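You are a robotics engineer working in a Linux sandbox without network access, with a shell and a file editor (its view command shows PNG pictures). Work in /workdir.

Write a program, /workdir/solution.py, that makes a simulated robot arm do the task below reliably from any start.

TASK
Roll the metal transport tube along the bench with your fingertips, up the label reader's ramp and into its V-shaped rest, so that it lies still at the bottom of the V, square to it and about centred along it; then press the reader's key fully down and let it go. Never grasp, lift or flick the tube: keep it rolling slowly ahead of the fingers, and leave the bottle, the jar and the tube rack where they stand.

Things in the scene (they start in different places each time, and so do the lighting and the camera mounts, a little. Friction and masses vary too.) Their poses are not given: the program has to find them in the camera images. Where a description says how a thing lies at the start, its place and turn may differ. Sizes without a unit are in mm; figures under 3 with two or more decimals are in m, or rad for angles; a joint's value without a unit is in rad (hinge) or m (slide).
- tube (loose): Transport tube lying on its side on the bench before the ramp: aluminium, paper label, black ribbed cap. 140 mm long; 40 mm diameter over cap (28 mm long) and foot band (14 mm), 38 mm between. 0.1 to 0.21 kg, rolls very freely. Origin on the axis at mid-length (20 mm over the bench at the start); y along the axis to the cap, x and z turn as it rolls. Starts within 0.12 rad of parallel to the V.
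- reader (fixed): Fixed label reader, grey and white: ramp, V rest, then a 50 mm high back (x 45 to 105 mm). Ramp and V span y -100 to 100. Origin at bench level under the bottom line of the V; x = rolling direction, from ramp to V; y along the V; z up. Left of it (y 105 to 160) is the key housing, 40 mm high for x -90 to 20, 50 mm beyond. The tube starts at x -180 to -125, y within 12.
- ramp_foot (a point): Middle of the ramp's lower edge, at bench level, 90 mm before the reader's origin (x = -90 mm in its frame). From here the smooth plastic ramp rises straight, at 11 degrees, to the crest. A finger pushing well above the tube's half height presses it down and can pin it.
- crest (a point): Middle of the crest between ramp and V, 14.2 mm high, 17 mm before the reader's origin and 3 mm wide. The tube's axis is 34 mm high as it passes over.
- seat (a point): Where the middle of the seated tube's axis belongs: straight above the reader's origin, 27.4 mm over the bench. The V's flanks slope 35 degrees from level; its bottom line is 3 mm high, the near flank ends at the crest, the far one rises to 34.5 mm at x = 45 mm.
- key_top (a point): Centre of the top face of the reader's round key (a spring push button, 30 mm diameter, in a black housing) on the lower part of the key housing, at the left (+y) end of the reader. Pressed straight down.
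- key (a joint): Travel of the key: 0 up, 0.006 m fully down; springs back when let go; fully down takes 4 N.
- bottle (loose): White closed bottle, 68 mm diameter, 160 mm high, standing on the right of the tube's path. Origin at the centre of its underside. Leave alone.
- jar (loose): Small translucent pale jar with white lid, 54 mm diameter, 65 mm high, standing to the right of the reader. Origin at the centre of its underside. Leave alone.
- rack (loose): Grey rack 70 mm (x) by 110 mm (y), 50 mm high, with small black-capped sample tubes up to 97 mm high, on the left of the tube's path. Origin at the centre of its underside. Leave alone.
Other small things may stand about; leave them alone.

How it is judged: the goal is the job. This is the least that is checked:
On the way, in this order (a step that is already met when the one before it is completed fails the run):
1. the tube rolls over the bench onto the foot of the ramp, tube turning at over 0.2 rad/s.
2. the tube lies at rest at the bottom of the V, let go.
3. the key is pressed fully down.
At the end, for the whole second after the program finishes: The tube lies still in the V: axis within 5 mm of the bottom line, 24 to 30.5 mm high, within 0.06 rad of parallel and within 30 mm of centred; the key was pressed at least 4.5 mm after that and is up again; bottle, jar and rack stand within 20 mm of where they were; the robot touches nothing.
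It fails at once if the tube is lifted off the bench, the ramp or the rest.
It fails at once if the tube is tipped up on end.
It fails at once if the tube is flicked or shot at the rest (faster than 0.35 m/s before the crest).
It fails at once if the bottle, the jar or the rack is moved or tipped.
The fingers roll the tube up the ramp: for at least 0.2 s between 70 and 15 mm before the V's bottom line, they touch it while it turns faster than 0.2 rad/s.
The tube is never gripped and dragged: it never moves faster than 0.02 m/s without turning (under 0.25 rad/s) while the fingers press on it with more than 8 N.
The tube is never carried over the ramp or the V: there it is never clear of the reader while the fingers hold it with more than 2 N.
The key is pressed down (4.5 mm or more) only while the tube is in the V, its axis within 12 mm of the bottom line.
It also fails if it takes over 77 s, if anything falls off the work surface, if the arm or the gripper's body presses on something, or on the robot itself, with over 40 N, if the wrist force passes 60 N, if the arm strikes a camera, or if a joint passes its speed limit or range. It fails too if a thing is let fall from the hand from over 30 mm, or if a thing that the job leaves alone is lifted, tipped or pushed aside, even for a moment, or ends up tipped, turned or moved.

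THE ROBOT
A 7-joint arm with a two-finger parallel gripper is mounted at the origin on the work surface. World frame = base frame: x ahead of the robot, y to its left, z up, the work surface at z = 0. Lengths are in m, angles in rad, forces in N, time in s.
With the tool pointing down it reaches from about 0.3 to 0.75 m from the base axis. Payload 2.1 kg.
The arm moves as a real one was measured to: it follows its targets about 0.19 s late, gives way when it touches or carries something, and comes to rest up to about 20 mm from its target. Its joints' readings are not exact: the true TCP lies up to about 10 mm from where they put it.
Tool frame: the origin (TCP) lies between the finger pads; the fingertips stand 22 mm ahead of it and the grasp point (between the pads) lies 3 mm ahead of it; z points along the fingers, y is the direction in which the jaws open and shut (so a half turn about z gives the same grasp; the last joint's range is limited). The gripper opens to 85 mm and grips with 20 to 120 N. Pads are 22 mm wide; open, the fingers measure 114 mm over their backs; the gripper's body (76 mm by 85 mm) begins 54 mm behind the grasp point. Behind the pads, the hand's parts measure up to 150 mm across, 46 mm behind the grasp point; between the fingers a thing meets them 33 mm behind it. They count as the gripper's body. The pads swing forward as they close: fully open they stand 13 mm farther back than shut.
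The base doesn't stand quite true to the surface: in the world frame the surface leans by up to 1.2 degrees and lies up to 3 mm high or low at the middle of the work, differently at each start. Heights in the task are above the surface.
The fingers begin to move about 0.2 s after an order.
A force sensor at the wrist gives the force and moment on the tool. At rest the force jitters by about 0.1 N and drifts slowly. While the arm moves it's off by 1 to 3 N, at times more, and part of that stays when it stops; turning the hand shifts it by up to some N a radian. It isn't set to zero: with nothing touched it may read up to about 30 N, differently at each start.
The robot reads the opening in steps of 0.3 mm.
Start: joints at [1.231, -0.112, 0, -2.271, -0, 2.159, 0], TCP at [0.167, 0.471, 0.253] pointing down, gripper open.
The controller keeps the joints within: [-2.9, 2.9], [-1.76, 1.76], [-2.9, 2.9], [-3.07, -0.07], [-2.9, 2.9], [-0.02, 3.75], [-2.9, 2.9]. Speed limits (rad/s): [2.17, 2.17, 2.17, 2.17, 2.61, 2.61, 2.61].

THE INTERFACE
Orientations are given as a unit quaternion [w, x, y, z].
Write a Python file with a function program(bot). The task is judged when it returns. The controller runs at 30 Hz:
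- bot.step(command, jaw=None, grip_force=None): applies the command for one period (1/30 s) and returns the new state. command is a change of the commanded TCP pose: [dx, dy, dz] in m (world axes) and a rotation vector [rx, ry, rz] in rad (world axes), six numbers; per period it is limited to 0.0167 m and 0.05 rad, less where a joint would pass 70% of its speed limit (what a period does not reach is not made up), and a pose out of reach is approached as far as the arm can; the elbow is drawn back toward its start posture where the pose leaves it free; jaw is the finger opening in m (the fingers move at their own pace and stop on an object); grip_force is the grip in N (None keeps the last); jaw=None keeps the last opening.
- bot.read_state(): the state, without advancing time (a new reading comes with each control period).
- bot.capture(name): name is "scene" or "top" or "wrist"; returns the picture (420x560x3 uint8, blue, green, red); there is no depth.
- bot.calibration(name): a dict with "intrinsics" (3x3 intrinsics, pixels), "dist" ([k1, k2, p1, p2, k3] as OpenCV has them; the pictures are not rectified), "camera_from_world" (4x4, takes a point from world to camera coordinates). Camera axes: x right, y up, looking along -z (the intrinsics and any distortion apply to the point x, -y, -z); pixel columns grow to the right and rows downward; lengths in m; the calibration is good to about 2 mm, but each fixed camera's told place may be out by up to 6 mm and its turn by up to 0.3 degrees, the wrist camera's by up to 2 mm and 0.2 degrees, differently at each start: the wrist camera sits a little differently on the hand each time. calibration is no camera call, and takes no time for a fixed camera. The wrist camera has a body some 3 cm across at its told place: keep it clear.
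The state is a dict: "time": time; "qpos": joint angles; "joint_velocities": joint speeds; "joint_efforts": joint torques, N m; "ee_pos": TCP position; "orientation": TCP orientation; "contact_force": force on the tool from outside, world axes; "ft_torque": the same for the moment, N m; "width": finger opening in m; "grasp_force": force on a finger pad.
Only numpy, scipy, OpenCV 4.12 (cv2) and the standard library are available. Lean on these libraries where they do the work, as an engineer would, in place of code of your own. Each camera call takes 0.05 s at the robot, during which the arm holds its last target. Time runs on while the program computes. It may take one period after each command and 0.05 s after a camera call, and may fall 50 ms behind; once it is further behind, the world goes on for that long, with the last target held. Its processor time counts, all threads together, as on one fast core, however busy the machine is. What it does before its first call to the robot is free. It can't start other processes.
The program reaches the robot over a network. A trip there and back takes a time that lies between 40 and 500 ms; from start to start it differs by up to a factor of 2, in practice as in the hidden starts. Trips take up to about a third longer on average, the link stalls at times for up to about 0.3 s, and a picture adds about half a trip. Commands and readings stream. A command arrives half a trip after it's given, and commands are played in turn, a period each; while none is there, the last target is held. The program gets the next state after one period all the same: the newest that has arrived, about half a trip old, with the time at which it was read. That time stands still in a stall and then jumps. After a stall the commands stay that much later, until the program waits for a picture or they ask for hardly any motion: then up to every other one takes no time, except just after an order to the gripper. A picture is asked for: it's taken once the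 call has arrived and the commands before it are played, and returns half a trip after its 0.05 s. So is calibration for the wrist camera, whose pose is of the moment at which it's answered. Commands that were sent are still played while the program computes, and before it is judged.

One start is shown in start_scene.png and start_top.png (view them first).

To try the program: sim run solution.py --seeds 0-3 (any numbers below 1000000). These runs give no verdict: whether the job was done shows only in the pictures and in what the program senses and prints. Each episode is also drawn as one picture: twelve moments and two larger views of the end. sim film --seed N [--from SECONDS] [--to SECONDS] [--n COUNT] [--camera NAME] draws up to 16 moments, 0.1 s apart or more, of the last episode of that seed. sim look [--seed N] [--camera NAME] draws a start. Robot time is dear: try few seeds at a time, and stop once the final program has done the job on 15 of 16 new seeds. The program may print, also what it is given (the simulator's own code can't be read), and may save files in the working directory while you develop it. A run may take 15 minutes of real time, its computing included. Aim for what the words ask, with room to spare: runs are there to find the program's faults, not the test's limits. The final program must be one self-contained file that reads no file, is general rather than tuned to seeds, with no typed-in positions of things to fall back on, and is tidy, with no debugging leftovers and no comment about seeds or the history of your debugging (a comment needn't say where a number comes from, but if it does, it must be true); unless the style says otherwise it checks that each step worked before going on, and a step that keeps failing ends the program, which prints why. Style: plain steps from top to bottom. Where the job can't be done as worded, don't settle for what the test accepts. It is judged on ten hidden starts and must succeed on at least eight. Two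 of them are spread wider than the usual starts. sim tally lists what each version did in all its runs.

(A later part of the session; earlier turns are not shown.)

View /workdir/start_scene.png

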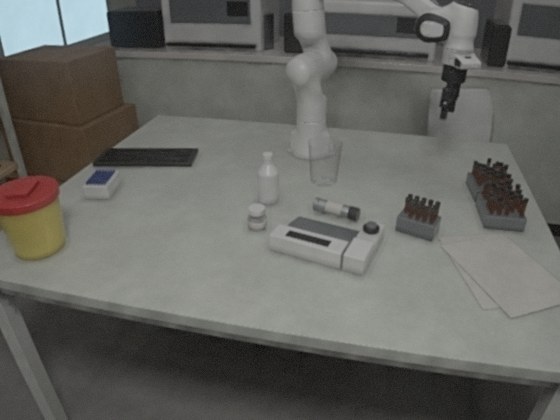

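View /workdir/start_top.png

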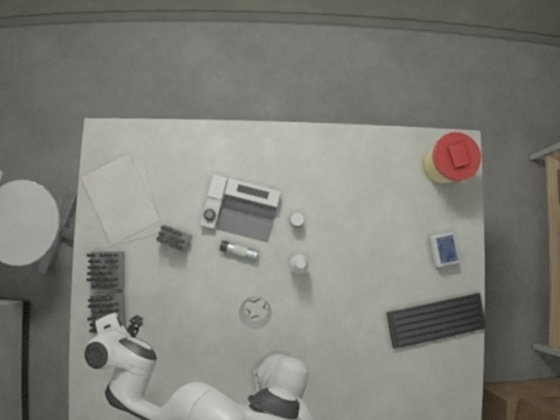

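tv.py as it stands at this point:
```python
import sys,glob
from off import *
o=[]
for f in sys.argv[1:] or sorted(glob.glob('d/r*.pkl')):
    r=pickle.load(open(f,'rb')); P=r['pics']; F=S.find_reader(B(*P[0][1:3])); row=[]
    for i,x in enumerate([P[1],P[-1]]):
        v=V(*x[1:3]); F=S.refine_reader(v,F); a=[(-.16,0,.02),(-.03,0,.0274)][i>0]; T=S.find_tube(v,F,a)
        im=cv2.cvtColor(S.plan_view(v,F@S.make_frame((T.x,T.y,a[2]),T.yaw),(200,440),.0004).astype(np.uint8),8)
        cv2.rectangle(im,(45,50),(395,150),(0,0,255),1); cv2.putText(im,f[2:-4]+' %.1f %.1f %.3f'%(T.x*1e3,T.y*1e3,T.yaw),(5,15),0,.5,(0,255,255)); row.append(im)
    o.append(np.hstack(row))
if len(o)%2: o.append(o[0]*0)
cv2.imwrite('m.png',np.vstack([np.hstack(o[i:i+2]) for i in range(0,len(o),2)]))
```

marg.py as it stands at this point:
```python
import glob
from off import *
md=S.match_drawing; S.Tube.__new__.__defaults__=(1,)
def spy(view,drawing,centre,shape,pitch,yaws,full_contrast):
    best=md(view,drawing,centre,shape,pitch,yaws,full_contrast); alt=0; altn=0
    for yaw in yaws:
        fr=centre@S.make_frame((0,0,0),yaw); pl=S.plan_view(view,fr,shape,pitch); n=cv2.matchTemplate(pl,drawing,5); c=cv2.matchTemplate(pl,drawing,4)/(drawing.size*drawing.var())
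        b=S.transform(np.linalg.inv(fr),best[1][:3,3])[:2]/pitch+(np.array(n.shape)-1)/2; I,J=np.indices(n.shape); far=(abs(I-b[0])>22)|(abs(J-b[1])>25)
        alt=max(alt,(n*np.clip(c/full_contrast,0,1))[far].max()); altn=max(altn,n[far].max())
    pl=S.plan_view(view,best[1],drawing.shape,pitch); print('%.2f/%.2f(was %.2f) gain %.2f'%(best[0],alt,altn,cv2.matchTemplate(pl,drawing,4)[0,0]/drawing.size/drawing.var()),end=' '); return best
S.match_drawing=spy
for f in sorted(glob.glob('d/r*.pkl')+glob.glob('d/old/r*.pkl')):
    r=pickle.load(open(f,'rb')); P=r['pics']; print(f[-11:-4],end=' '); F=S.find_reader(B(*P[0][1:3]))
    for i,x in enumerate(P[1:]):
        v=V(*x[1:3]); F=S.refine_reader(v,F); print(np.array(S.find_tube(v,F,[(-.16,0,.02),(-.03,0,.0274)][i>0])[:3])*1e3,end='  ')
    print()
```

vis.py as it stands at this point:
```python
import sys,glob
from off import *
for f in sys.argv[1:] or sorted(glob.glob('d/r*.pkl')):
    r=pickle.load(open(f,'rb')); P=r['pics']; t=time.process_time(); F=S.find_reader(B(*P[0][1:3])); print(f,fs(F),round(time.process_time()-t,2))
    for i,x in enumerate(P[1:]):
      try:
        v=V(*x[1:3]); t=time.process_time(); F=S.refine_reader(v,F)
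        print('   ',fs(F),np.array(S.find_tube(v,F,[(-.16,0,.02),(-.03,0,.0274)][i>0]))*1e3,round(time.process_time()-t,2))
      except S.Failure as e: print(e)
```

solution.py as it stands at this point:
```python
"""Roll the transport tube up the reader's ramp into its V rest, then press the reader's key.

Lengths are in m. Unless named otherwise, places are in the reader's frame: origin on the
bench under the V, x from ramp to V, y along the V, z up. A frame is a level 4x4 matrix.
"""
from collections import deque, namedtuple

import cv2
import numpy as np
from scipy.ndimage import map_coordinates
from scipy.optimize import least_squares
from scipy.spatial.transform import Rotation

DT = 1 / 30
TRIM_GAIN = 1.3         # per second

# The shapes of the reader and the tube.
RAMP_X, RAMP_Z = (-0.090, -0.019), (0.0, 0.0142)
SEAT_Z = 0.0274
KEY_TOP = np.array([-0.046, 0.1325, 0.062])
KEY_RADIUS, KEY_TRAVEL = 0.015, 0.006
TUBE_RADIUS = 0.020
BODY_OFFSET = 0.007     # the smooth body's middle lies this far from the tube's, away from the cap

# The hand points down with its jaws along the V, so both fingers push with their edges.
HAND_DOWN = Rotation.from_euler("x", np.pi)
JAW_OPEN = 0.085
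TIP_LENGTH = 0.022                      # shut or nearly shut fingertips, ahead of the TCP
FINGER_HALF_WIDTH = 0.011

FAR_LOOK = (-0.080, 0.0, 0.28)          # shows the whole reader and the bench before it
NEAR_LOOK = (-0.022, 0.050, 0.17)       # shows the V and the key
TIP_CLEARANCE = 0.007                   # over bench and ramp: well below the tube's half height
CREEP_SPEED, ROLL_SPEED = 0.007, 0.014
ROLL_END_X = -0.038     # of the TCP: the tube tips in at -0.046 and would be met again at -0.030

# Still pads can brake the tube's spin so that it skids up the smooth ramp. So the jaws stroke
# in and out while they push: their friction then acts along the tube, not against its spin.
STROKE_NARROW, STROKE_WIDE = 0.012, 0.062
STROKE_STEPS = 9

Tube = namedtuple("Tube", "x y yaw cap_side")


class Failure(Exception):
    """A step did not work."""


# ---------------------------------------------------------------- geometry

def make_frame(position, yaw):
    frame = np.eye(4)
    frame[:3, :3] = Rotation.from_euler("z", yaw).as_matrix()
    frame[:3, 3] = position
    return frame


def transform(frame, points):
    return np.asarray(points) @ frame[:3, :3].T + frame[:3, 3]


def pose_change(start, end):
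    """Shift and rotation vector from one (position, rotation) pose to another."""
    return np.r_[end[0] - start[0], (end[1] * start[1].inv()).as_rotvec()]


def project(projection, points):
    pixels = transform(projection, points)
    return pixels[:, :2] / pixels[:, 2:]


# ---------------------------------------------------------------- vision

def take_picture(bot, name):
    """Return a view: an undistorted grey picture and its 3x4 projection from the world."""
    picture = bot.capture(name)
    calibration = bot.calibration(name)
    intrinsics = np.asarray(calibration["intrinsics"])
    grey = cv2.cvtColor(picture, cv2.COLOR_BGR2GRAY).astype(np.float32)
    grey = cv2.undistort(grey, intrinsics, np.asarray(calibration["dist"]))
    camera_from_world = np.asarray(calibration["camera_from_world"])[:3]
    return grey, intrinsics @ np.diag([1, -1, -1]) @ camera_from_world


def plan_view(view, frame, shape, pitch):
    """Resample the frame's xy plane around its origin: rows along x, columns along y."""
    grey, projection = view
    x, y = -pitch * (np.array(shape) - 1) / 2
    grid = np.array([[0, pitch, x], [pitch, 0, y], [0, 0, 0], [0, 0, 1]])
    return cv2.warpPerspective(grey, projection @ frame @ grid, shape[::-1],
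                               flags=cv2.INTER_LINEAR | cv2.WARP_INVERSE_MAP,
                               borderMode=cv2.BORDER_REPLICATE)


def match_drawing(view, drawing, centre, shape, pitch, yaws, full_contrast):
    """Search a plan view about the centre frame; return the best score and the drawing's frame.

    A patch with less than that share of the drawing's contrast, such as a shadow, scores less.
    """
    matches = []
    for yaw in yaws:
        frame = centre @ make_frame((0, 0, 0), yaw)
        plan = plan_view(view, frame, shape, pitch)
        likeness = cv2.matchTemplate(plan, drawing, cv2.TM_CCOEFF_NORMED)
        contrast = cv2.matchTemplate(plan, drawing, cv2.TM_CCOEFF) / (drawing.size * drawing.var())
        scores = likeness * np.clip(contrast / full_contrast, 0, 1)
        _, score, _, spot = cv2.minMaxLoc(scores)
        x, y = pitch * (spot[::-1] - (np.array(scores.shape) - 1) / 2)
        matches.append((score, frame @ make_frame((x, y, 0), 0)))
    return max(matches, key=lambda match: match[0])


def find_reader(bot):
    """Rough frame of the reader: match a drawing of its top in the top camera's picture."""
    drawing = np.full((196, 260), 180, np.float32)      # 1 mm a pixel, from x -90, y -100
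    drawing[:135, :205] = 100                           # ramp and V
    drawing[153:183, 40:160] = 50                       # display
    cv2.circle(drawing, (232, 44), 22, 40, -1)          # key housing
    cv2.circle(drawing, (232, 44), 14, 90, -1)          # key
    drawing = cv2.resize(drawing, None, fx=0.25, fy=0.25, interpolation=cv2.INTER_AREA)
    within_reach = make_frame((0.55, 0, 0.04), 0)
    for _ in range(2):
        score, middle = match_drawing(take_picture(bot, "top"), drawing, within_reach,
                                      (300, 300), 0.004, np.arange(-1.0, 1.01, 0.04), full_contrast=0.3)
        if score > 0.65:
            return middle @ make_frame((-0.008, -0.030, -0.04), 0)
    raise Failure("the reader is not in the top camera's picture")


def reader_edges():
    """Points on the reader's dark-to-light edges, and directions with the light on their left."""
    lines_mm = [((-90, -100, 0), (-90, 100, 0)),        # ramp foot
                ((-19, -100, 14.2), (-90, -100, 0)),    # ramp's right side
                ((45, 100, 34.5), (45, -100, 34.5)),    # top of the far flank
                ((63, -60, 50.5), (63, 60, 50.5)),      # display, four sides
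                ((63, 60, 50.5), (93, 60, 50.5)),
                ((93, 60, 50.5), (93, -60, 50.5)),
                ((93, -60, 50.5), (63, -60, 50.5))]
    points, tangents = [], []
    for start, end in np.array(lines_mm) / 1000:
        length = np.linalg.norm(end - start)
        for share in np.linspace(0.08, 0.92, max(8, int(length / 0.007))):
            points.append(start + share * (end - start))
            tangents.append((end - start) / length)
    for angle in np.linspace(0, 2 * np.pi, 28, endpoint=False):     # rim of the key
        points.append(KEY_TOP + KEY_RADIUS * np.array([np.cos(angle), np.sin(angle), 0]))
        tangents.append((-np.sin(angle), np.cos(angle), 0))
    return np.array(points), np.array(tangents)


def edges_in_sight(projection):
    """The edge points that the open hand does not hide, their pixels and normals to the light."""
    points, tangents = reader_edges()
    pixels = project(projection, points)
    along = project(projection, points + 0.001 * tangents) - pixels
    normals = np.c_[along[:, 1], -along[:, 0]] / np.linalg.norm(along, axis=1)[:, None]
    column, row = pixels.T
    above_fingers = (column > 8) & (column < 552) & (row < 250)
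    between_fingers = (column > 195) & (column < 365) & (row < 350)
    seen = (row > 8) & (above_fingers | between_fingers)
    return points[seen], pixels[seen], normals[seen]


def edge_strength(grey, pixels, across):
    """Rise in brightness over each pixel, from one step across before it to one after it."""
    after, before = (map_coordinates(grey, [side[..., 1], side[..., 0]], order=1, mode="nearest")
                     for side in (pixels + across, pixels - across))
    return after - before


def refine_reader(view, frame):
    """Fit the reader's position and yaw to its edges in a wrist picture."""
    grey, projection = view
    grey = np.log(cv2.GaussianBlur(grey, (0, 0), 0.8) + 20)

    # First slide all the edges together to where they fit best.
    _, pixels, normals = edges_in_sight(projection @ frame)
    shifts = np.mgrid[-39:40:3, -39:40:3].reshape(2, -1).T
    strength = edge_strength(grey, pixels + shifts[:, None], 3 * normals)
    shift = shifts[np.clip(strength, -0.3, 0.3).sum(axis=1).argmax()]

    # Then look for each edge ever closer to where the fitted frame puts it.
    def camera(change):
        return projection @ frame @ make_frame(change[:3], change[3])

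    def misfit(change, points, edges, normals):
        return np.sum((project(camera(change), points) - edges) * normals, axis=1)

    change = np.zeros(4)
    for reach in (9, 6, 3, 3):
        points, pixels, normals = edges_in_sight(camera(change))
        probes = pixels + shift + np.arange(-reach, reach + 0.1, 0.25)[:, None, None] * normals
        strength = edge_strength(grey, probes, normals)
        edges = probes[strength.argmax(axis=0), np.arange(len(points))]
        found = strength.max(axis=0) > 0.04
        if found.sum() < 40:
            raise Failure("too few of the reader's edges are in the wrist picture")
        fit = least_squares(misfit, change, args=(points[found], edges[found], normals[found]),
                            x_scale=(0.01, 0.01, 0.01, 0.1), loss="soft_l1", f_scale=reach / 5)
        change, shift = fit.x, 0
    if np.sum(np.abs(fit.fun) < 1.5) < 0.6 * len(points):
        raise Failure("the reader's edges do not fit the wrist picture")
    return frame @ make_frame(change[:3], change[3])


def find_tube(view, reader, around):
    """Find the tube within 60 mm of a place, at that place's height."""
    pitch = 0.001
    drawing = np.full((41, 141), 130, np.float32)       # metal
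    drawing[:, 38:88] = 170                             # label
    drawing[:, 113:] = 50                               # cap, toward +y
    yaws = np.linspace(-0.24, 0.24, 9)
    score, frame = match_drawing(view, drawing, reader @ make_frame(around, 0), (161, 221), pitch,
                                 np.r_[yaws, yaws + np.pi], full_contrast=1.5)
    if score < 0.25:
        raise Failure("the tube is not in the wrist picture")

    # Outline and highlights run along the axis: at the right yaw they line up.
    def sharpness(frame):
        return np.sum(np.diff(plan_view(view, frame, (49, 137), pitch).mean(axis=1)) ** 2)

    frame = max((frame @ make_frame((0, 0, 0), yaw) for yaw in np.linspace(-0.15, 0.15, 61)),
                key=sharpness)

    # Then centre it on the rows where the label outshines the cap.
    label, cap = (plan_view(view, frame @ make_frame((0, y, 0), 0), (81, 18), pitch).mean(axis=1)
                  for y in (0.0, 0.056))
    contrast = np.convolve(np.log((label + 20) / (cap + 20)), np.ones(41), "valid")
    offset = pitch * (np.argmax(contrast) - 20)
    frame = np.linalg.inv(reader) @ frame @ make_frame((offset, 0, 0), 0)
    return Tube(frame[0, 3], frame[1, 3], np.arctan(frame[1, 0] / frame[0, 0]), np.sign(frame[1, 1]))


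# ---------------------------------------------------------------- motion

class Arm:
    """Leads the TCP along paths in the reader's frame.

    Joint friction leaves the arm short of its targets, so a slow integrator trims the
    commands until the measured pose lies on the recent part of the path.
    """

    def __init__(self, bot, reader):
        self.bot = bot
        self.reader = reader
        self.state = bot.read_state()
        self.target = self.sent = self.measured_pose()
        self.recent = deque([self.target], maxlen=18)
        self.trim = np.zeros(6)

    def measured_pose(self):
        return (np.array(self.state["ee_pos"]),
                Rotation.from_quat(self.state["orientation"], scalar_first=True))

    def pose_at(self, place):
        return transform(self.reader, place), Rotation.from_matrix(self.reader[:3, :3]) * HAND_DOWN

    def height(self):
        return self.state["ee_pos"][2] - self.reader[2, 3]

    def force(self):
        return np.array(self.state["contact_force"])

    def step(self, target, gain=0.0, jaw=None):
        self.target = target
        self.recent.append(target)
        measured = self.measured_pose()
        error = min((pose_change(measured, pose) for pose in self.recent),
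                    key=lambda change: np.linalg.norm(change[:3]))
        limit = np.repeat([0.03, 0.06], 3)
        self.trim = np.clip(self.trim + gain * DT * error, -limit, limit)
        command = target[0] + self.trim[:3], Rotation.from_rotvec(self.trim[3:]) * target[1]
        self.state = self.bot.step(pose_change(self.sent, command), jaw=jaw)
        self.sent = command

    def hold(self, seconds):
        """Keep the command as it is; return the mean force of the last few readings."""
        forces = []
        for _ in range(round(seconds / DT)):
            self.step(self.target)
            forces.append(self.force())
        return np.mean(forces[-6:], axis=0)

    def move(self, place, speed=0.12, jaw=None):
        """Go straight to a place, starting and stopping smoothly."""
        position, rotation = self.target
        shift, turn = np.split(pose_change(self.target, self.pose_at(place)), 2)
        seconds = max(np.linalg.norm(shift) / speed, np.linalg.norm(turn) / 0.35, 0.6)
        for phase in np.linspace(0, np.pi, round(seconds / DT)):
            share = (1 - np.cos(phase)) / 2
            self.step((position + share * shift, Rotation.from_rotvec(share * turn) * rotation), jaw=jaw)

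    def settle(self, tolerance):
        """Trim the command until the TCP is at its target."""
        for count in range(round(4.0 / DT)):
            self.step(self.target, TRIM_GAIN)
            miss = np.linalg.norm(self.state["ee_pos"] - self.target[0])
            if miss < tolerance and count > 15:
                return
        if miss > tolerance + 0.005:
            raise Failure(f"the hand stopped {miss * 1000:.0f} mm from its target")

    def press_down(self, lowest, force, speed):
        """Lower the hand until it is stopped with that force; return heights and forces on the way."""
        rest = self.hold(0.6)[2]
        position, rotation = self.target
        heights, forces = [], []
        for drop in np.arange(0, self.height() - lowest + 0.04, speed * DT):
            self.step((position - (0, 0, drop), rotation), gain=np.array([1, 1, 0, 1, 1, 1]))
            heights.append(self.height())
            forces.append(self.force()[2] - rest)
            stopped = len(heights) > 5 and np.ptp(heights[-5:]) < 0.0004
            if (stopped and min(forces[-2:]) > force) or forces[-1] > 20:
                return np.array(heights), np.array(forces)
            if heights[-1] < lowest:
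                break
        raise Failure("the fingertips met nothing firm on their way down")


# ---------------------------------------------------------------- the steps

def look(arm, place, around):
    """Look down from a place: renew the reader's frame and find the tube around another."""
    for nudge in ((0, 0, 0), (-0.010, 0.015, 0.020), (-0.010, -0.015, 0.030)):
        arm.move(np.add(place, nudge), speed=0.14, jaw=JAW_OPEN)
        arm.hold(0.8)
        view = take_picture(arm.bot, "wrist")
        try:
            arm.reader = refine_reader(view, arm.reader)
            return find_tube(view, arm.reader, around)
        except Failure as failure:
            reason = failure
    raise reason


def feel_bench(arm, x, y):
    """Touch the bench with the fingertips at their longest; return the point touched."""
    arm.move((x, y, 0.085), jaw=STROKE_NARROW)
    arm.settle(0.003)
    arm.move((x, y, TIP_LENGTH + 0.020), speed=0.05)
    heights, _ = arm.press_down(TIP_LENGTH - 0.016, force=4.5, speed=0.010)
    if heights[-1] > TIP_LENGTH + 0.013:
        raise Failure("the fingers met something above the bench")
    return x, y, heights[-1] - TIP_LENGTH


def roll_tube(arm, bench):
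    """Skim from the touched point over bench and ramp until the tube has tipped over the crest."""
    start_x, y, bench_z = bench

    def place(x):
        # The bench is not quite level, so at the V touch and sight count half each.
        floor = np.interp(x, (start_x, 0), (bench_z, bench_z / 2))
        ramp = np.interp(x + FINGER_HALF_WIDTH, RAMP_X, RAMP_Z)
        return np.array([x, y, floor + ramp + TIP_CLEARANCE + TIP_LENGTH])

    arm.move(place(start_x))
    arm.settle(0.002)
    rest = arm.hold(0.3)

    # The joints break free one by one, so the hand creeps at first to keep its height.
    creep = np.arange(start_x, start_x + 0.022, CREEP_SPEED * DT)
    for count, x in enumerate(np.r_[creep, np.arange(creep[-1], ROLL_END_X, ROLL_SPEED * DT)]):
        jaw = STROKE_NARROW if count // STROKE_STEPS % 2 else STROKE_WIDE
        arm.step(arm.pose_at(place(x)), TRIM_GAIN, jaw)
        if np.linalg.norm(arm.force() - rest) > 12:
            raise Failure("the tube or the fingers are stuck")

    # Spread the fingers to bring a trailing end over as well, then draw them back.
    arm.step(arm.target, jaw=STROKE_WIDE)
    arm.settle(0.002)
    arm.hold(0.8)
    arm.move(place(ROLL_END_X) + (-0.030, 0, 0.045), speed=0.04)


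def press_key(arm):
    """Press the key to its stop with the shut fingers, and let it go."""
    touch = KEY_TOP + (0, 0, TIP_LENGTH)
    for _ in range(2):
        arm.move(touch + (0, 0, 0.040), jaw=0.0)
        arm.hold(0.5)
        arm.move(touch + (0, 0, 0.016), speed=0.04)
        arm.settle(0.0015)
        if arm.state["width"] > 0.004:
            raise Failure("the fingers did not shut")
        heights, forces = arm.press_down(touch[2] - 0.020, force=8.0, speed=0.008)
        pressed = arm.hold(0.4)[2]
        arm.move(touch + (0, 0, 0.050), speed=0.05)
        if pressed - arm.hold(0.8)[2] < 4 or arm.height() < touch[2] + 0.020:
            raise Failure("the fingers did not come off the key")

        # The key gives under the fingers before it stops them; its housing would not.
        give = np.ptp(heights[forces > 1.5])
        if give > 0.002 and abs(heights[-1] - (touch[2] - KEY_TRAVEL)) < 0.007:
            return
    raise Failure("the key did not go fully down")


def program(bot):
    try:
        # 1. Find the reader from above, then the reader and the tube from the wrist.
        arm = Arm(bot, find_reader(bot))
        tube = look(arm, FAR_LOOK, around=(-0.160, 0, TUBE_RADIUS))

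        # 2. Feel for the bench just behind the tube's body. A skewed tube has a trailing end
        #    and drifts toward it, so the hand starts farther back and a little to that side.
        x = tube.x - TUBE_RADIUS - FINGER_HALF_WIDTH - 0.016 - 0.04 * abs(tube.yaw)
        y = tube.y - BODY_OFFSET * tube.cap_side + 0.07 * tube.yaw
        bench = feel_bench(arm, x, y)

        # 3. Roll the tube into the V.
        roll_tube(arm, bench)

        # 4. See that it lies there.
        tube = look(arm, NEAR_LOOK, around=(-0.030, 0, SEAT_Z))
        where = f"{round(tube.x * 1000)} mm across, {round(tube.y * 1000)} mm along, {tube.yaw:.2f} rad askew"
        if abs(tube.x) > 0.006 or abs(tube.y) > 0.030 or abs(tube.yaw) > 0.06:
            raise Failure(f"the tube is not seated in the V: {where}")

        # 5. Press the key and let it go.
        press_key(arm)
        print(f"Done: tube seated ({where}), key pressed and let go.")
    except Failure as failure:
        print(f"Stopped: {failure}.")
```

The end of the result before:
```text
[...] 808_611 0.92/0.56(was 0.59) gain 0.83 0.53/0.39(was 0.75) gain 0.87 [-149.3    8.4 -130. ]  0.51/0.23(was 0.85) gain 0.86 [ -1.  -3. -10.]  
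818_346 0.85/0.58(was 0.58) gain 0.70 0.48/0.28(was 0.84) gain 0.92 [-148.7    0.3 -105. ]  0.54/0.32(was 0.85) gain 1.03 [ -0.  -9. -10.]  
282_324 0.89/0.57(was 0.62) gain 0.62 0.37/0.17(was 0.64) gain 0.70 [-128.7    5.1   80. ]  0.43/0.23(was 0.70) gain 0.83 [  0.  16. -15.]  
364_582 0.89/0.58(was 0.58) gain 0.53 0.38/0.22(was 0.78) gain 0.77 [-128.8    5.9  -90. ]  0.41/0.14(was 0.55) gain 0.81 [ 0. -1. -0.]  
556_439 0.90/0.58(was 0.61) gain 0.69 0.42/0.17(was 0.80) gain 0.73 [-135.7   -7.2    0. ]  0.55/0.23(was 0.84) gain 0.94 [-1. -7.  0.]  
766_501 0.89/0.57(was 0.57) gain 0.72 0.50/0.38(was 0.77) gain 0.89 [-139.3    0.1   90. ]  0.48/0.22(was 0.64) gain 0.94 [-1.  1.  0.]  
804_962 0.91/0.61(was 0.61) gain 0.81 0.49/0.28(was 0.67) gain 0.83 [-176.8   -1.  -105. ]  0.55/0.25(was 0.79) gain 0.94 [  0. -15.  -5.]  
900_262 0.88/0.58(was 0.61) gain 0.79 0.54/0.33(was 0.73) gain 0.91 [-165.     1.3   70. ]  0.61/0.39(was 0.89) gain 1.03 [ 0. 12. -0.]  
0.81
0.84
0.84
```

```bash
cd /workdir; sed -i 's/^o=\[\]/o=[]; S.Tube.__new__.__defaults__=(1,)/' tv.py; python tv.py d/r766_501.pkl d/r900_262.pkl d/r282_324.pkl d/r556_439.pkl d/r364_582.pkl d/old/r447_712.pkl d/old/r808_611.pkl d/old/r818_346.pkl
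```

View /workdir/m.png

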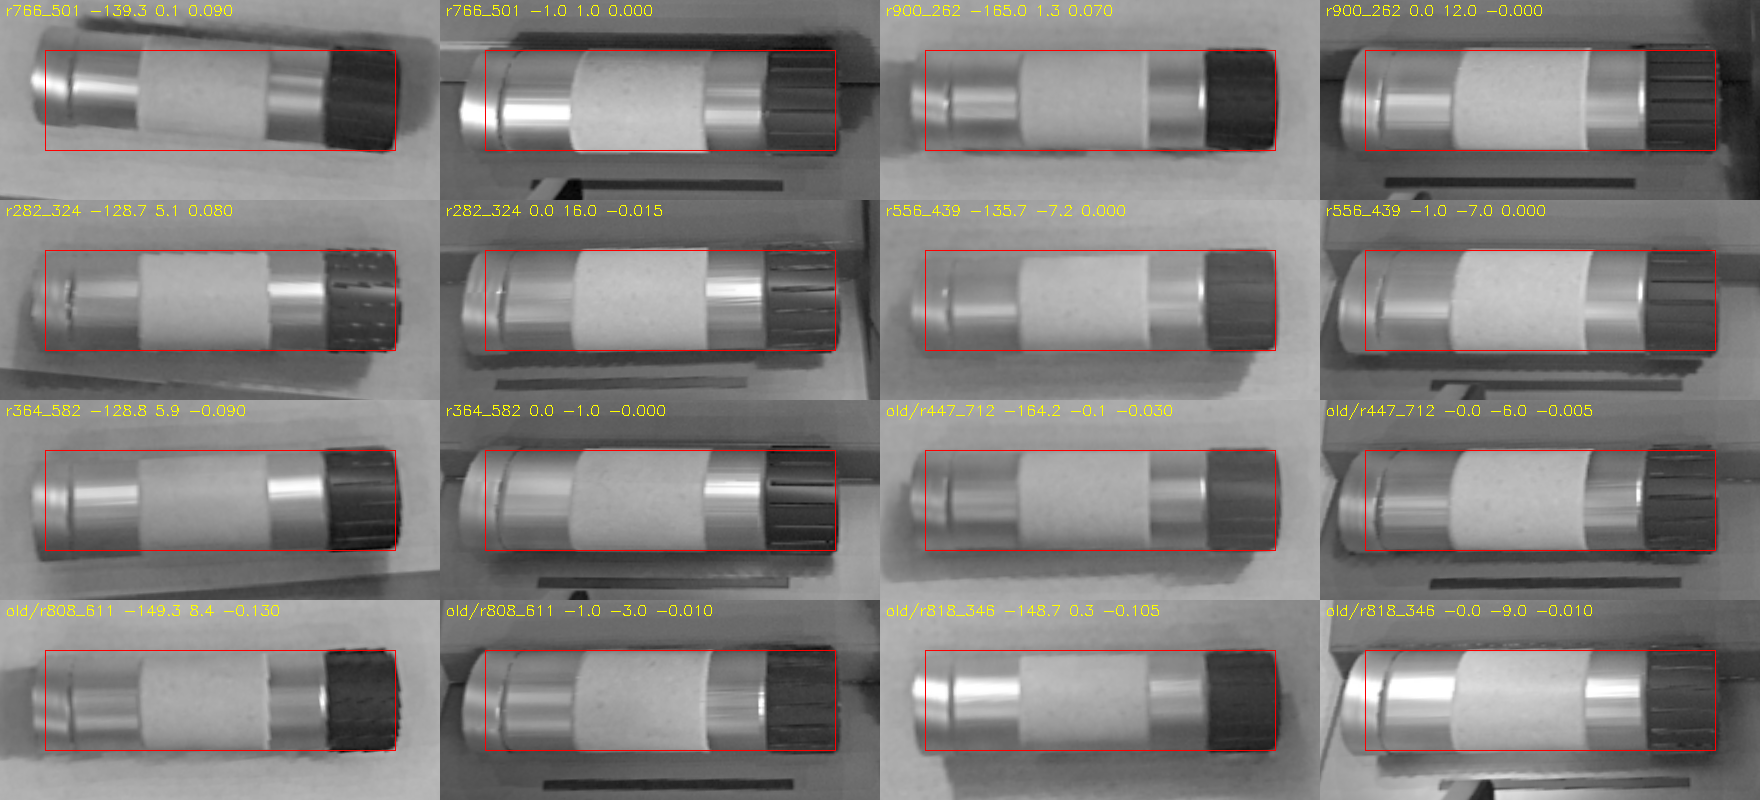

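```bash
cd /workdir; python - <<'E'
s=open('solution.py').read()
def span(a,b,c):
    global s
    i=s.index(a); j=s.index(b,i); s=s[:i]+c+s[j:]
span("    yaws = np.linspace(-0.24","# ---------------------------------------------------------------- motion",'''    score, frame = match_drawing(view, drawing, reader @ make_frame(around, 0), (161, 221), pitch,
                                 (0, np.pi), full_contrast=1.5)
    if score < 0.22:
        raise Failure("the tube is not in the wrist picture")

    # Swing the match about the cap: at the right yaw, outline and highlights line up with it.
    def swung(yaw):
        return frame @ make_frame((0, CAP_OFFSET, 0), yaw) @ make_frame((0, -CAP_OFFSET, 0), 0)

    def sharpness(frame):
        return np.sum(np.diff(plan_view(view, frame, (49, 137), pitch).mean(axis=1)) ** 2)

    frame = max(map(swung, np.linspace(-0.3, 0.3, 121)), key=sharpness)

    # Then centre it on the rows where the label outshines the cap.
    label, cap = (plan_view(view, frame @ make_frame((0, y, 0), 0), (81, 18), pitch).mean(axis=1)
                  for y in (0.0, CAP_OFFSET))
    contrast = np.convolve(np.log((label + 20) / (cap + 20)), np.ones(41), "valid")
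    offset = pitch * (np.argmax(contrast) - 20)
    frame = np.linalg.inv(reader) @ frame @ make_frame((offset, 0, 0), 0)
    return Tube(frame[0, 3], frame[1, 3], np.arctan(frame[1, 0] / frame[0, 0]), np.sign(frame[1, 1]))


''')
s=s.replace("BODY_OFFSET = 0.007     # the smooth body's middle lies this far from the tube's, away from the cap","CAP_OFFSET = 0.056      # from the tube's middle to its cap's\nBODY_OFFSET = 0.007     # and, the other way, to its smooth body's")
open('solution.py','w').write(s)
E
python marg.py | cut -c1-8,38-; sim run solution.py --seeds 300-305 | tee o5.txt | grep -v "printed\|drawn"; python spin.py o5.txt "(22.6,22.4,22.2,20.8,20.6,20.4)"
```

View /workdir/m.png

```text
028_192  0.50/0.15(was 0.68) gain 0.89 [-135.2   12.1   50. ]  0.57/0.35(was 0.67) gain 0.98 [ -0.6  11.  -10. ]  
364_582  0.31/0.11(was 0.73) gain 0.72 [-127.1    6.1  -55. ]  0.40/0.13(was 0.55) gain 0.79 [-0.3  6.  -5. ]  
447_712  0.30/0.09(was 0.68) gain 0.60 [-164.1    1.   -20. ]  0.52/0.15(was 0.66) gain 0.91 [-0. -6. -0.]  
675_144  0.47/0.12(was 0.60) gain 0.80 [-174.9    1.3 -105. ]  0.52/0.21(was 0.84) gain 0.93 [  0. -10.  -0.]  
804_962  0.35/0.11(was 0.61) gain 0.69 [-172.7   -2.   -30. ]  0.54/0.18(was 0.78) gain 0.93 [  0. -15.   0.]  
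808_611  0.48/0.12(was 0.56) gain 0.83 [-147.6    8.3 -100. ]  0.51/0.22(was 0.84) gain 0.86 [ -0.6  -3.  -10. ]  
818_346  0.34/0.18(was 0.79) gain 0.77 [-148.2    0.8 -110. ]  0.54/0.31(was 0.85) gain 1.03 [  0.4  -9.  -10. ]  
282_324  0.37/0.10(was 0.53) gain 0.70 [-128.     5.2   90. ]  0.43/0.22(was 0.68) gain 0.83 [-0.3 16.  -5. ]  
364_582  0.31/0.11(was 0.73) gain 0.72 [-127.1    6.1  -55. ]  0.41/0.08(was 0.53) gain 0.81 [ 0. -1. -0.]  
556_439  0.39/0.08(was 0.74) gain 0.71 [-134.6   -7.    25. ]  0.55/0.18(was 0.82) gain 0.94 [ -0.6  -7.  -10. ]  
766_501  0.45/0.13(was 0.58) gain 0.84 [-144.    0.    0.]  0.48/0.22(was 0.63) gain 0.94 [-0.3  1.  -5. ]  
804_962  0.35/0.12(was 0.62) gain 0.69 [-172.7   -2.   -30. ]  0.55/0.19(was 0.79) gain 0.94 [  0. -15.  -0.]  
900_262  0.54/0.14(was 0.53) gain 0.91 [-164.2    1.2   85. ]  0.61/0.38(was 0.88) gain 1.03 [ 0. 12. -0.]  
seed 300: ran (46.48 s, 0.09 s of it while the program computed)
  peaks (forces smoothed over 0.04 s; joint_speed as a share of its limit): {'wrist_N': 10.37, 'joint_speed': 0.22}
    Done: tube seated (-1 mm across, 15 mm along, -0.01 rad askew), key pressed and let go.
seed 301: ran (47.02 s, 0.24 s of it while the program computed)
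  peaks (forces smoothed over 0.04 s; joint_speed as a share of its limit): {'wrist_N': 10.73, 'joint_speed': 0.2}
    Done: tube seated (1 mm across, -10 mm along, 0.00 rad askew), key pressed and let go.
seed 302: ran (49.77 s, 0.11 s of it while the program computed)
  peaks (forces smoothed over 0.04 s; joint_speed as a share of its limit): {'wrist_N': 10.79, 'joint_speed': 0.23}
    Done: tube seated (-1 mm across, 2 mm along, -0.01 rad askew), key pressed and let go.
seed 303: ran (46.49 s, 0.15 s of it while the program computed)
  peaks (forces smoothed over 0.04 s; joint_speed as a share of its limit): {'wrist_N': 10.71, 'joint_speed': 0.22}
    Done: tube seated (0 mm across, 2 mm along, -0.01 rad askew), key pressed and let go.
seed 304: ran (48.79 s, 0.11 s of it while the program computed)
  peaks (forces smoothed over 0.04 s; joint_speed as a share of its limit): {'wrist_N': 10.21, 'joint_speed': 0.24}
    Done: tube seated (0 mm across, -15 mm along, 0.01 rad askew), key pressed and let go.
seed 305: ran (49.8 s, 0.11 s of it while the program computed)
  peaks (forces smoothed over 0.04 s; joint_speed as a share of its limit): {'wrist_N': 10.81, 'joint_speed': 0.27}
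    Done: tube seated (0 mm across, 4 mm along, -0.01 rad askew), key pressed and let go.
6 run
300   +5(0.77)   +5(0.56)  +13(0.41)   +5(0.76)   +5(0.54)  +12(0.54)
301   +4(0.80)   +5(0.61)  +14(0.56)   +0(0.92)   -1(0.38)  +10(0.40)
302   +5(0.33)  +12(0.36)   +6(0.45)   +4(0.33)  +12(0.32)   +6(0.56)
303   +1(0.44)  +13(0.41)   +9(0.82)   +1(0.46)  +13(0.46)   +8(0.81)
304   +5(0.57)  +13(0.49)   +4(0.78)   +5(0.56)  +14(0.51)   +4(0.76)
305   +7(0.65)   +7(0.35)   +9(0.28)   +7(0.60)   +7(0.34)   -1(0.22)
```

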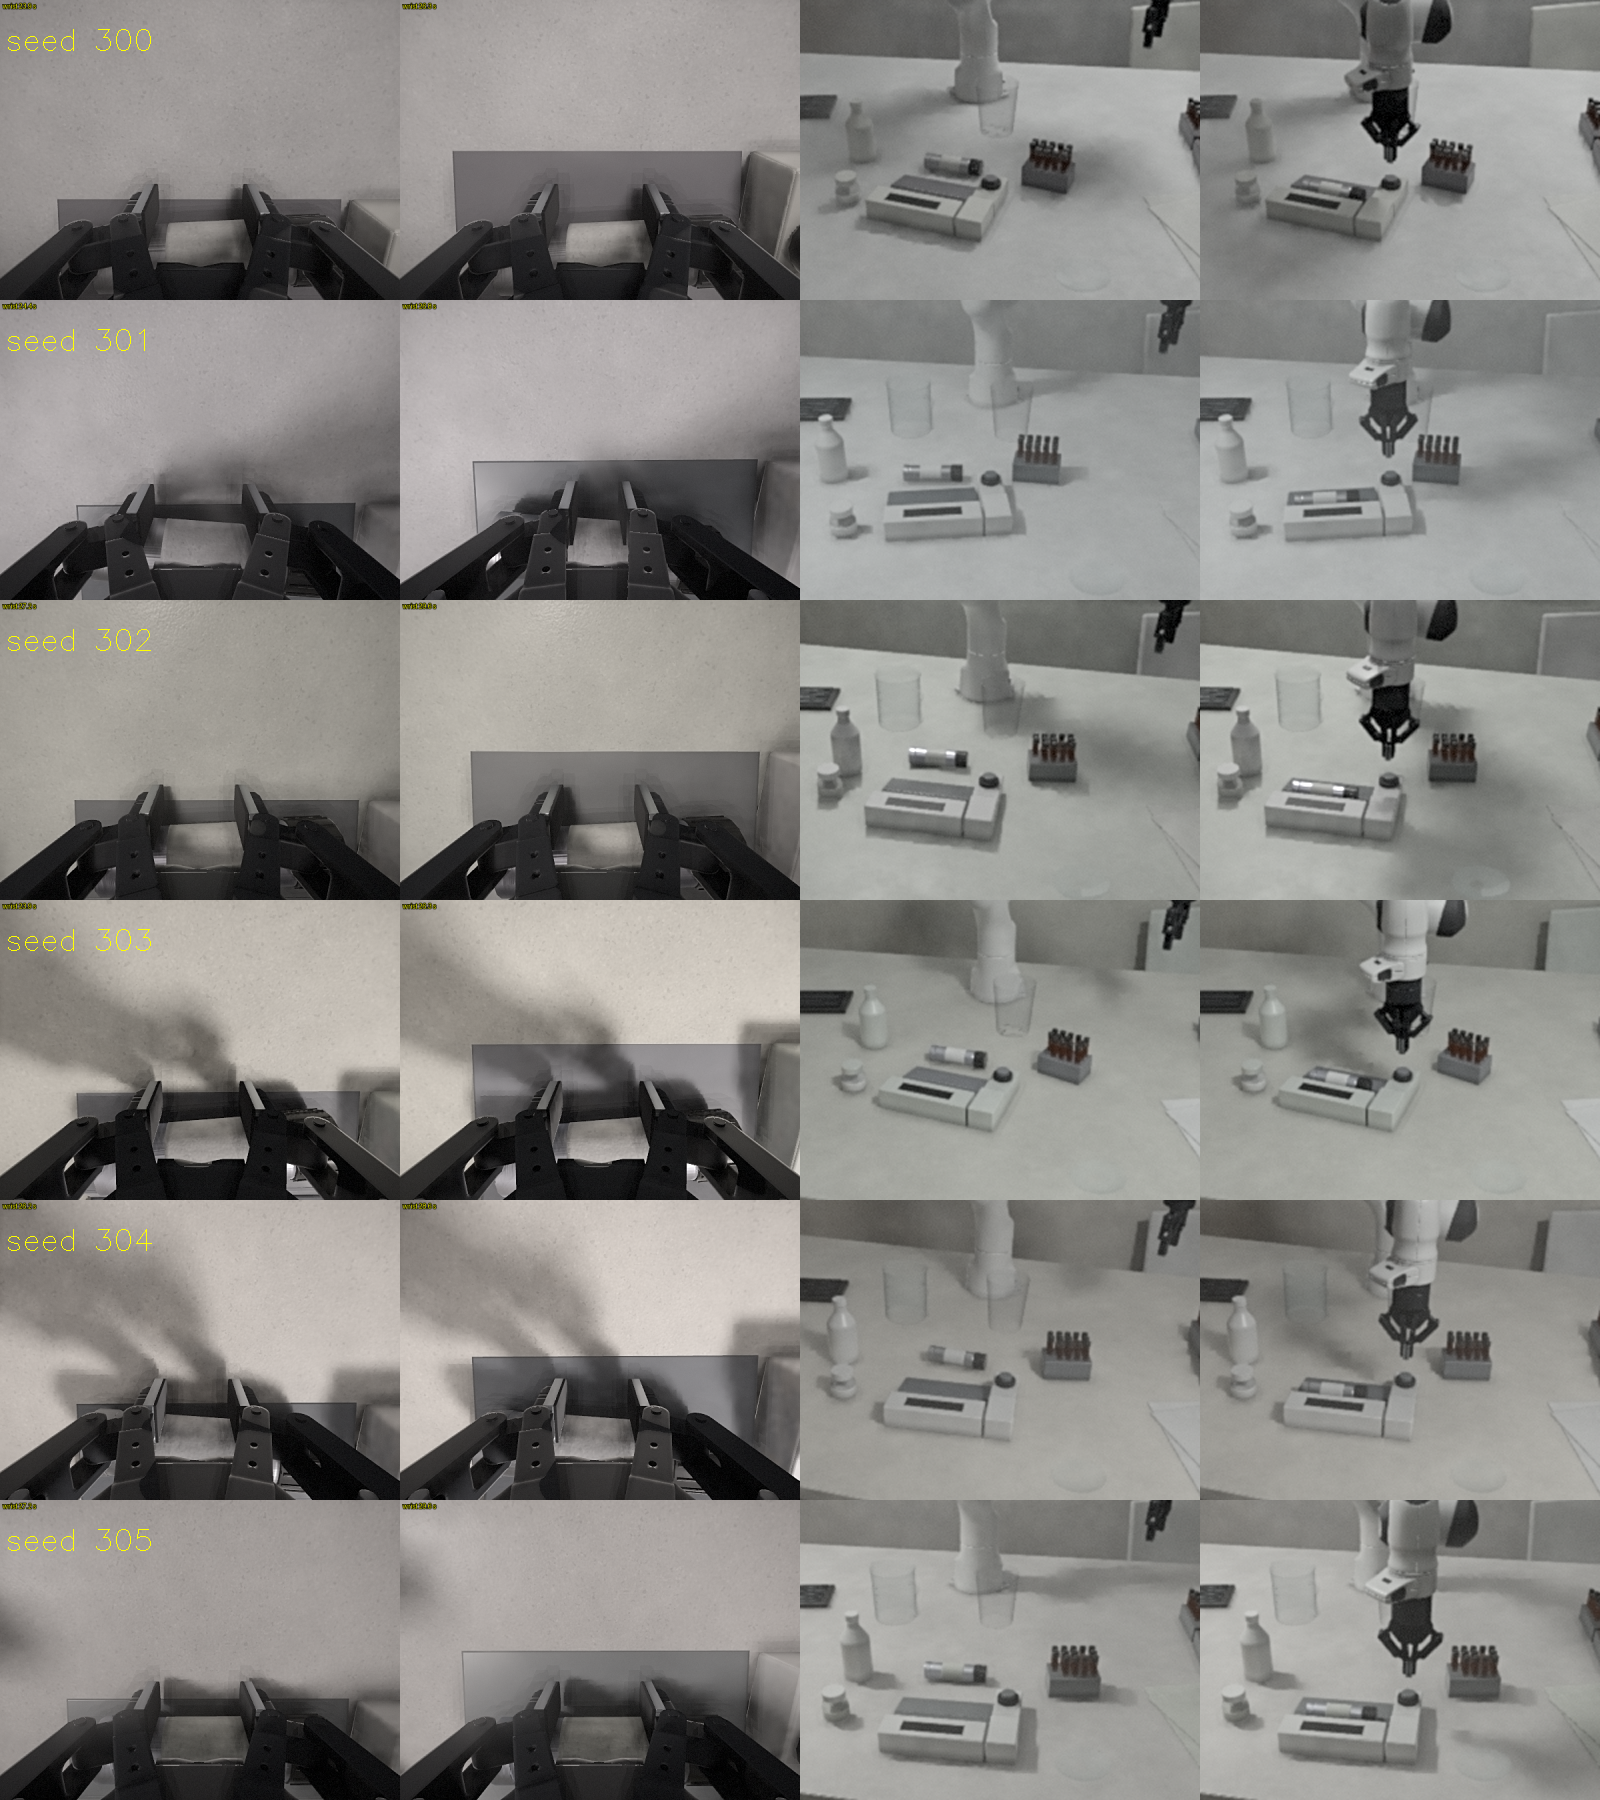

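```bash
cd /workdir; python - <<'E'
s=open('solution.py').read()
def span(a,b,c):
    global s
    i=s.index(a); j=s.index(b,i); s=s[:i]+c+s[j:]
span("    score, frame = match_drawing(view, drawing, reader @","    frame = np.linalg.inv(reader) @ frame @",'''    yaws = np.array([-0.12, 0.0, 0.12])
    score, frame = match_drawing(view, drawing, reader @ make_frame(around, 0), (161, 221), pitch,
                                 np.r_[yaws, yaws + np.pi], full_contrast=1.5)
    if score < 0.18:
        raise Failure("the tube is not in the wrist picture")

    def sharpness(frame):
        return np.sum(np.diff(plan_view(view, frame, (53, 137), pitch).mean(axis=1)) ** 2)

    for _ in range(2):
        # Swing the match about the cap: at the right yaw, outline and highlights line up with it.
        frame = max((frame @ make_frame((0, CAP_OFFSET, 0), yaw) @ make_frame((0, -CAP_OFFSET, 0), 0)
                     for yaw in np.linspace(-0.25, 0.25, 101)), key=sharpness)

        # Then centre it on the rows where the label outshines the cap.
        label, cap = (plan_view(view, frame @ make_frame((0, y, 0), 0), (81, 18), pitch).mean(axis=1)
                      for y in (0.0, CAP_OFFSET))
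        contrast = np.convolve(np.log((label + 20) / (cap + 20)), np.ones(41), "valid")
        frame = frame @ make_frame((pitch * (np.argmax(contrast) - 20), 0, 0), 0)
''')
s=s.replace("    frame = np.linalg.inv(reader) @ frame @ make_frame((offset, 0, 0), 0)","    frame = np.linalg.inv(reader) @ frame")
open('solution.py','w').write(s)
E
python marg.py | cut -c1-8,38-; python tv.py d/r766_501.pkl d/r900_262.pkl d/r282_324.pkl d/r556_439.pkl d/r364_582.pkl d/r804_962.pkl d/old/r447_712.pkl d/old/r808_611.pkl d/old/r818_346.pkl d/old/r675_144.pkl
```

View /workdir/m.png

```text
028_192  0.51/0.21(was 0.69) gain 0.88 [-135.9   11.8   50. ]  0.57/0.35(was 0.68) gain 0.98 [-0. 11.  0.]  
364_582  0.37/0.15(was 0.76) gain 0.77 [-127.4    6.3  -55. ]  0.40/0.13(was 0.56) gain 0.79 [-0.3  6.  -5. ]  
447_712  0.38/0.13(was 0.68) gain 0.66 [-158.7   -0.    65. ]  0.52/0.20(was 0.68) gain 0.91 [-0. -6. -0.]  
675_144  0.47/0.19(was 0.65) gain 0.80 [-174.9    1.3 -105. ]  0.52/0.22(was 0.85) gain 0.93 [  0. -10.  -0.]  
804_962  0.46/0.20(was 0.63) gain 0.79 [-175.4   -1.1  -70. ]  0.54/0.22(was 0.78) gain 0.93 [  0. -15.   0.]  
808_611  0.52/0.28(was 0.64) gain 0.86 [-148.     8.6 -105. ]  0.51/0.22(was 0.84) gain 0.86 [ -0.6  -3.  -10. ]  
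818_346  0.43/0.22(was 0.81) gain 0.88 [-147.4    0.5  -95. ]  0.54/0.32(was 0.85) gain 1.03 [  0.4  -9.  -10. ]  
282_324  0.37/0.15(was 0.62) gain 0.70 [-128.     5.2   90. ]  0.43/0.22(was 0.70) gain 0.83 [-0.3 16.  -5. ]  
364_582  0.37/0.15(was 0.76) gain 0.77 [-127.4    6.3  -55. ]  0.41/0.11(was 0.55) gain 0.81 [ 0. -1. -0.]  
556_439  0.42/0.14(was 0.77) gain 0.73 [-134.6   -7.6   25. ]  0.55/0.20(was 0.84) gain 0.94 [ -0.6  -7.  -10. ]  
766_501  0.49/0.29(was 0.69) gain 0.89 [-144.3    0.2    5. ]  0.48/0.22(was 0.64) gain 0.94 [-0.3  1.  -5. ]  
804_962  0.46/0.20(was 0.63) gain 0.79 [-175.4   -1.1  -70. ]  0.55/0.22(was 0.79) gain 0.94 [  0. -15.  -0.]  
900_262  0.54/0.23(was 0.64) gain 0.91 [-164.2    1.2   85. ]  0.61/0.38(was 0.89) gain 1.03 [ 0.3 12.   5. ]
```

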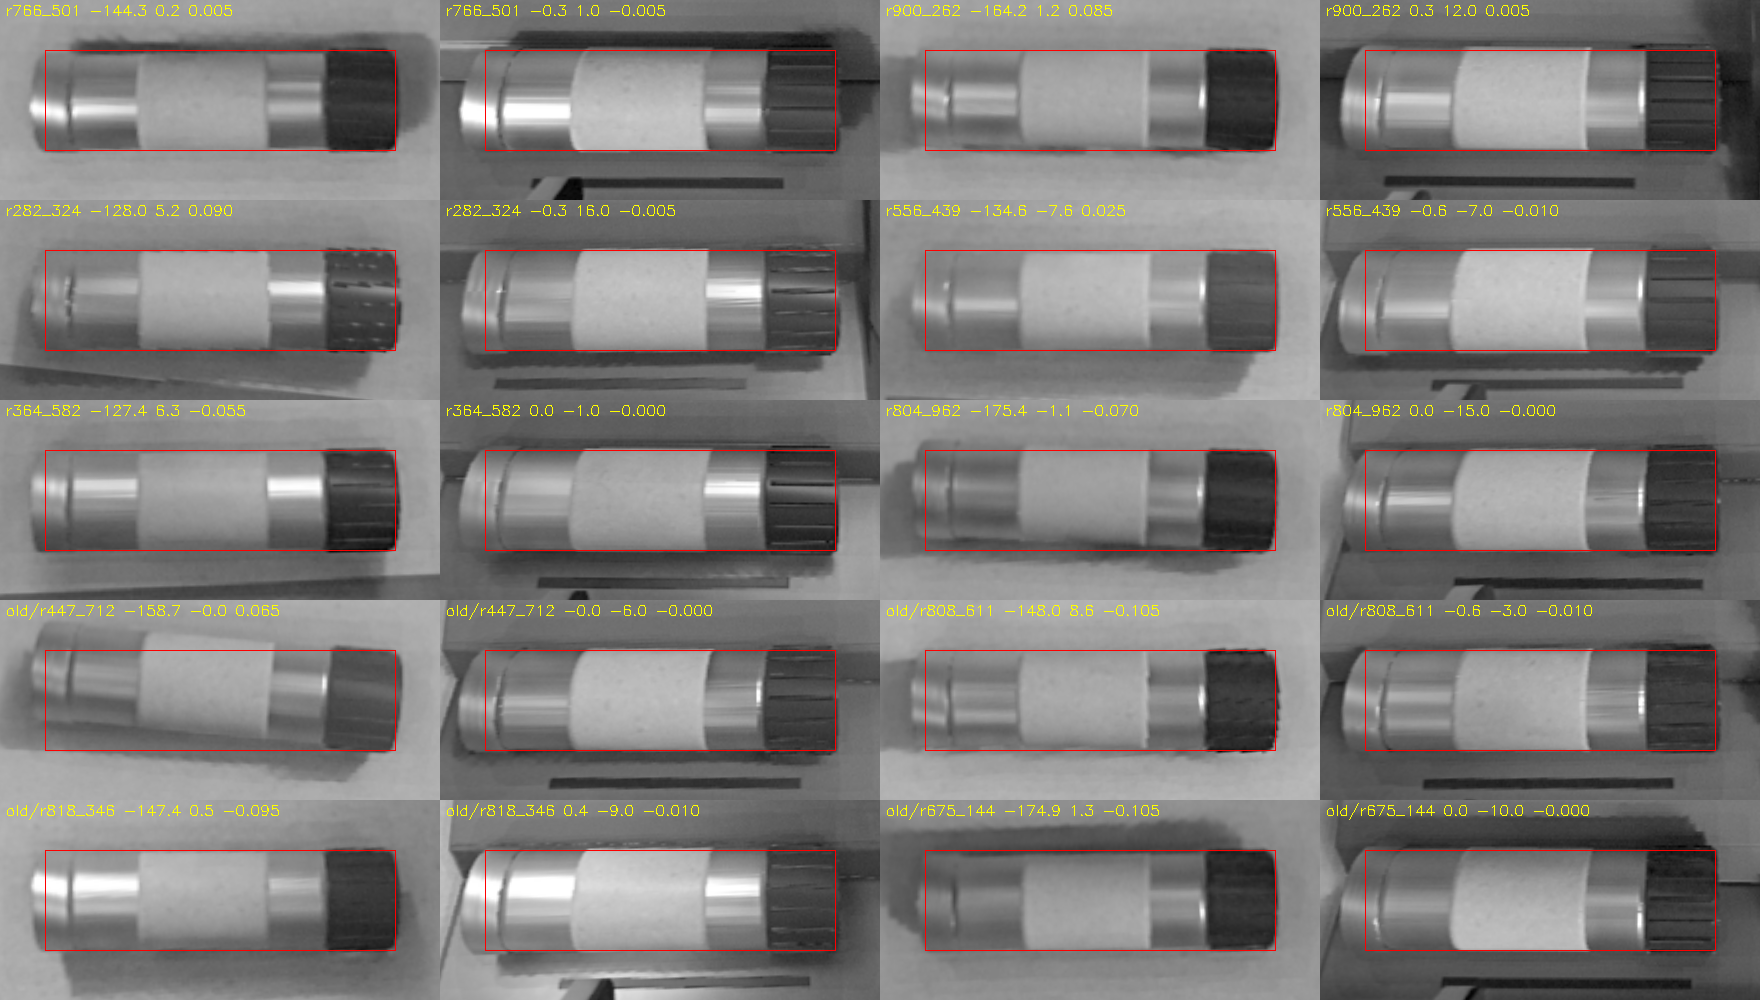

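```bash
cd /workdir; python - <<'E'
s=open('solution.py').read()
a="        return np.sum(np.diff(plan_view(view, frame, (53, 137), pitch).mean(axis=1)) ** 2)\n"
b="        body = plan_view(view, frame @ make_frame((0, -0.014, 0), 0), (53, 105), pitch)\n        return np.sum(np.diff(body.mean(axis=1)) ** 2)\n"
assert a in s; open('solution.py','w').write(s.replace(a,b).replace("at the right yaw, outline and highlights line up with it.","at the right yaw the body's outline and highlights line up."))
E
python marg.py | cut -c1-8,38-;python vis.py d/r282_324.pkl
```

```text
028_192  0.51/0.21(was 0.69) gain 0.88 [-135.9   11.8   50. ]  0.57/0.35(was 0.68) gain 0.98 [ 0.3 11.   5. ]  
364_582  0.37/0.15(was 0.76) gain 0.77 [-127.1    6.2  -50. ]  0.40/0.13(was 0.56) gain 0.79 [-0.  6.  0.]  
447_712  0.38/0.13(was 0.68) gain 0.66 [-159.   -0.   60.]  0.52/0.20(was 0.68) gain 0.91 [-0. -6. -0.]  
675_144  0.47/0.19(was 0.65) gain 0.80 [-174.6    1.3 -100. ]  0.52/0.22(was 0.85) gain 0.93 [  0. -10.  -0.]  
804_962  0.46/0.20(was 0.63) gain 0.79 [-175.4   -1.1  -70. ]  0.54/0.22(was 0.78) gain 0.93 [  0. -15.   0.]  
808_611  0.52/0.28(was 0.64) gain 0.86 [-148.6    8.7 -115. ]  0.51/0.22(was 0.84) gain 0.86 [ -0.6  -3.  -10. ]  
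818_346  0.43/0.22(was 0.81) gain 0.88 [-147.2    0.5  -90. ]  0.54/0.32(was 0.85) gain 1.03 [ 0.3 -9.   5. ]  
282_324  0.37/0.15(was 0.62) gain 0.70 [-128.     5.2   90. ]  0.43/0.22(was 0.70) gain 0.83 [-0.3 16.  -5. ]  
364_582  0.37/0.15(was 0.76) gain 0.77 [-127.1    6.2  -50. ]  0.41/0.11(was 0.55) gain 0.81 [ 0. -1. -0.]  
556_439  0.42/0.14(was 0.77) gain 0.73 [-134.6   -7.6   25. ]  0.55/0.20(was 0.84) gain 0.94 [ -0.6  -7.  -10. ]  
766_501  0.49/0.29(was 0.69) gain 0.89 [-143.8    0.3   15. ]  0.48/0.22(was 0.64) gain 0.94 [-0.3  1.  -5. ]  
804_962  0.46/0.20(was 0.63) gain 0.79 [-175.4   -1.1  -70. ]  0.55/0.22(was 0.79) gain 0.94 [  0. -15.  -0.]  
900_262  0.54/0.23(was 0.64) gain 0.91 [-165.1    1.1   70. ]  0.61/0.38(was 0.89) gain 1.03 [ 0. 12. -0.]  
d/r282_324.pkl [ 622.8  -28.3    0.     0.     0.  -320. ] 0.38
    [ 634.6  -28.9   -0.6    0.     0.  -279.6] [-128.     5.2   90.  1000. ] 0.14
    [ 633.8  -28.8   -0.5    0.     0.  -278.3] [  -0.3   16.    -5.  1000. ] 0.12
```

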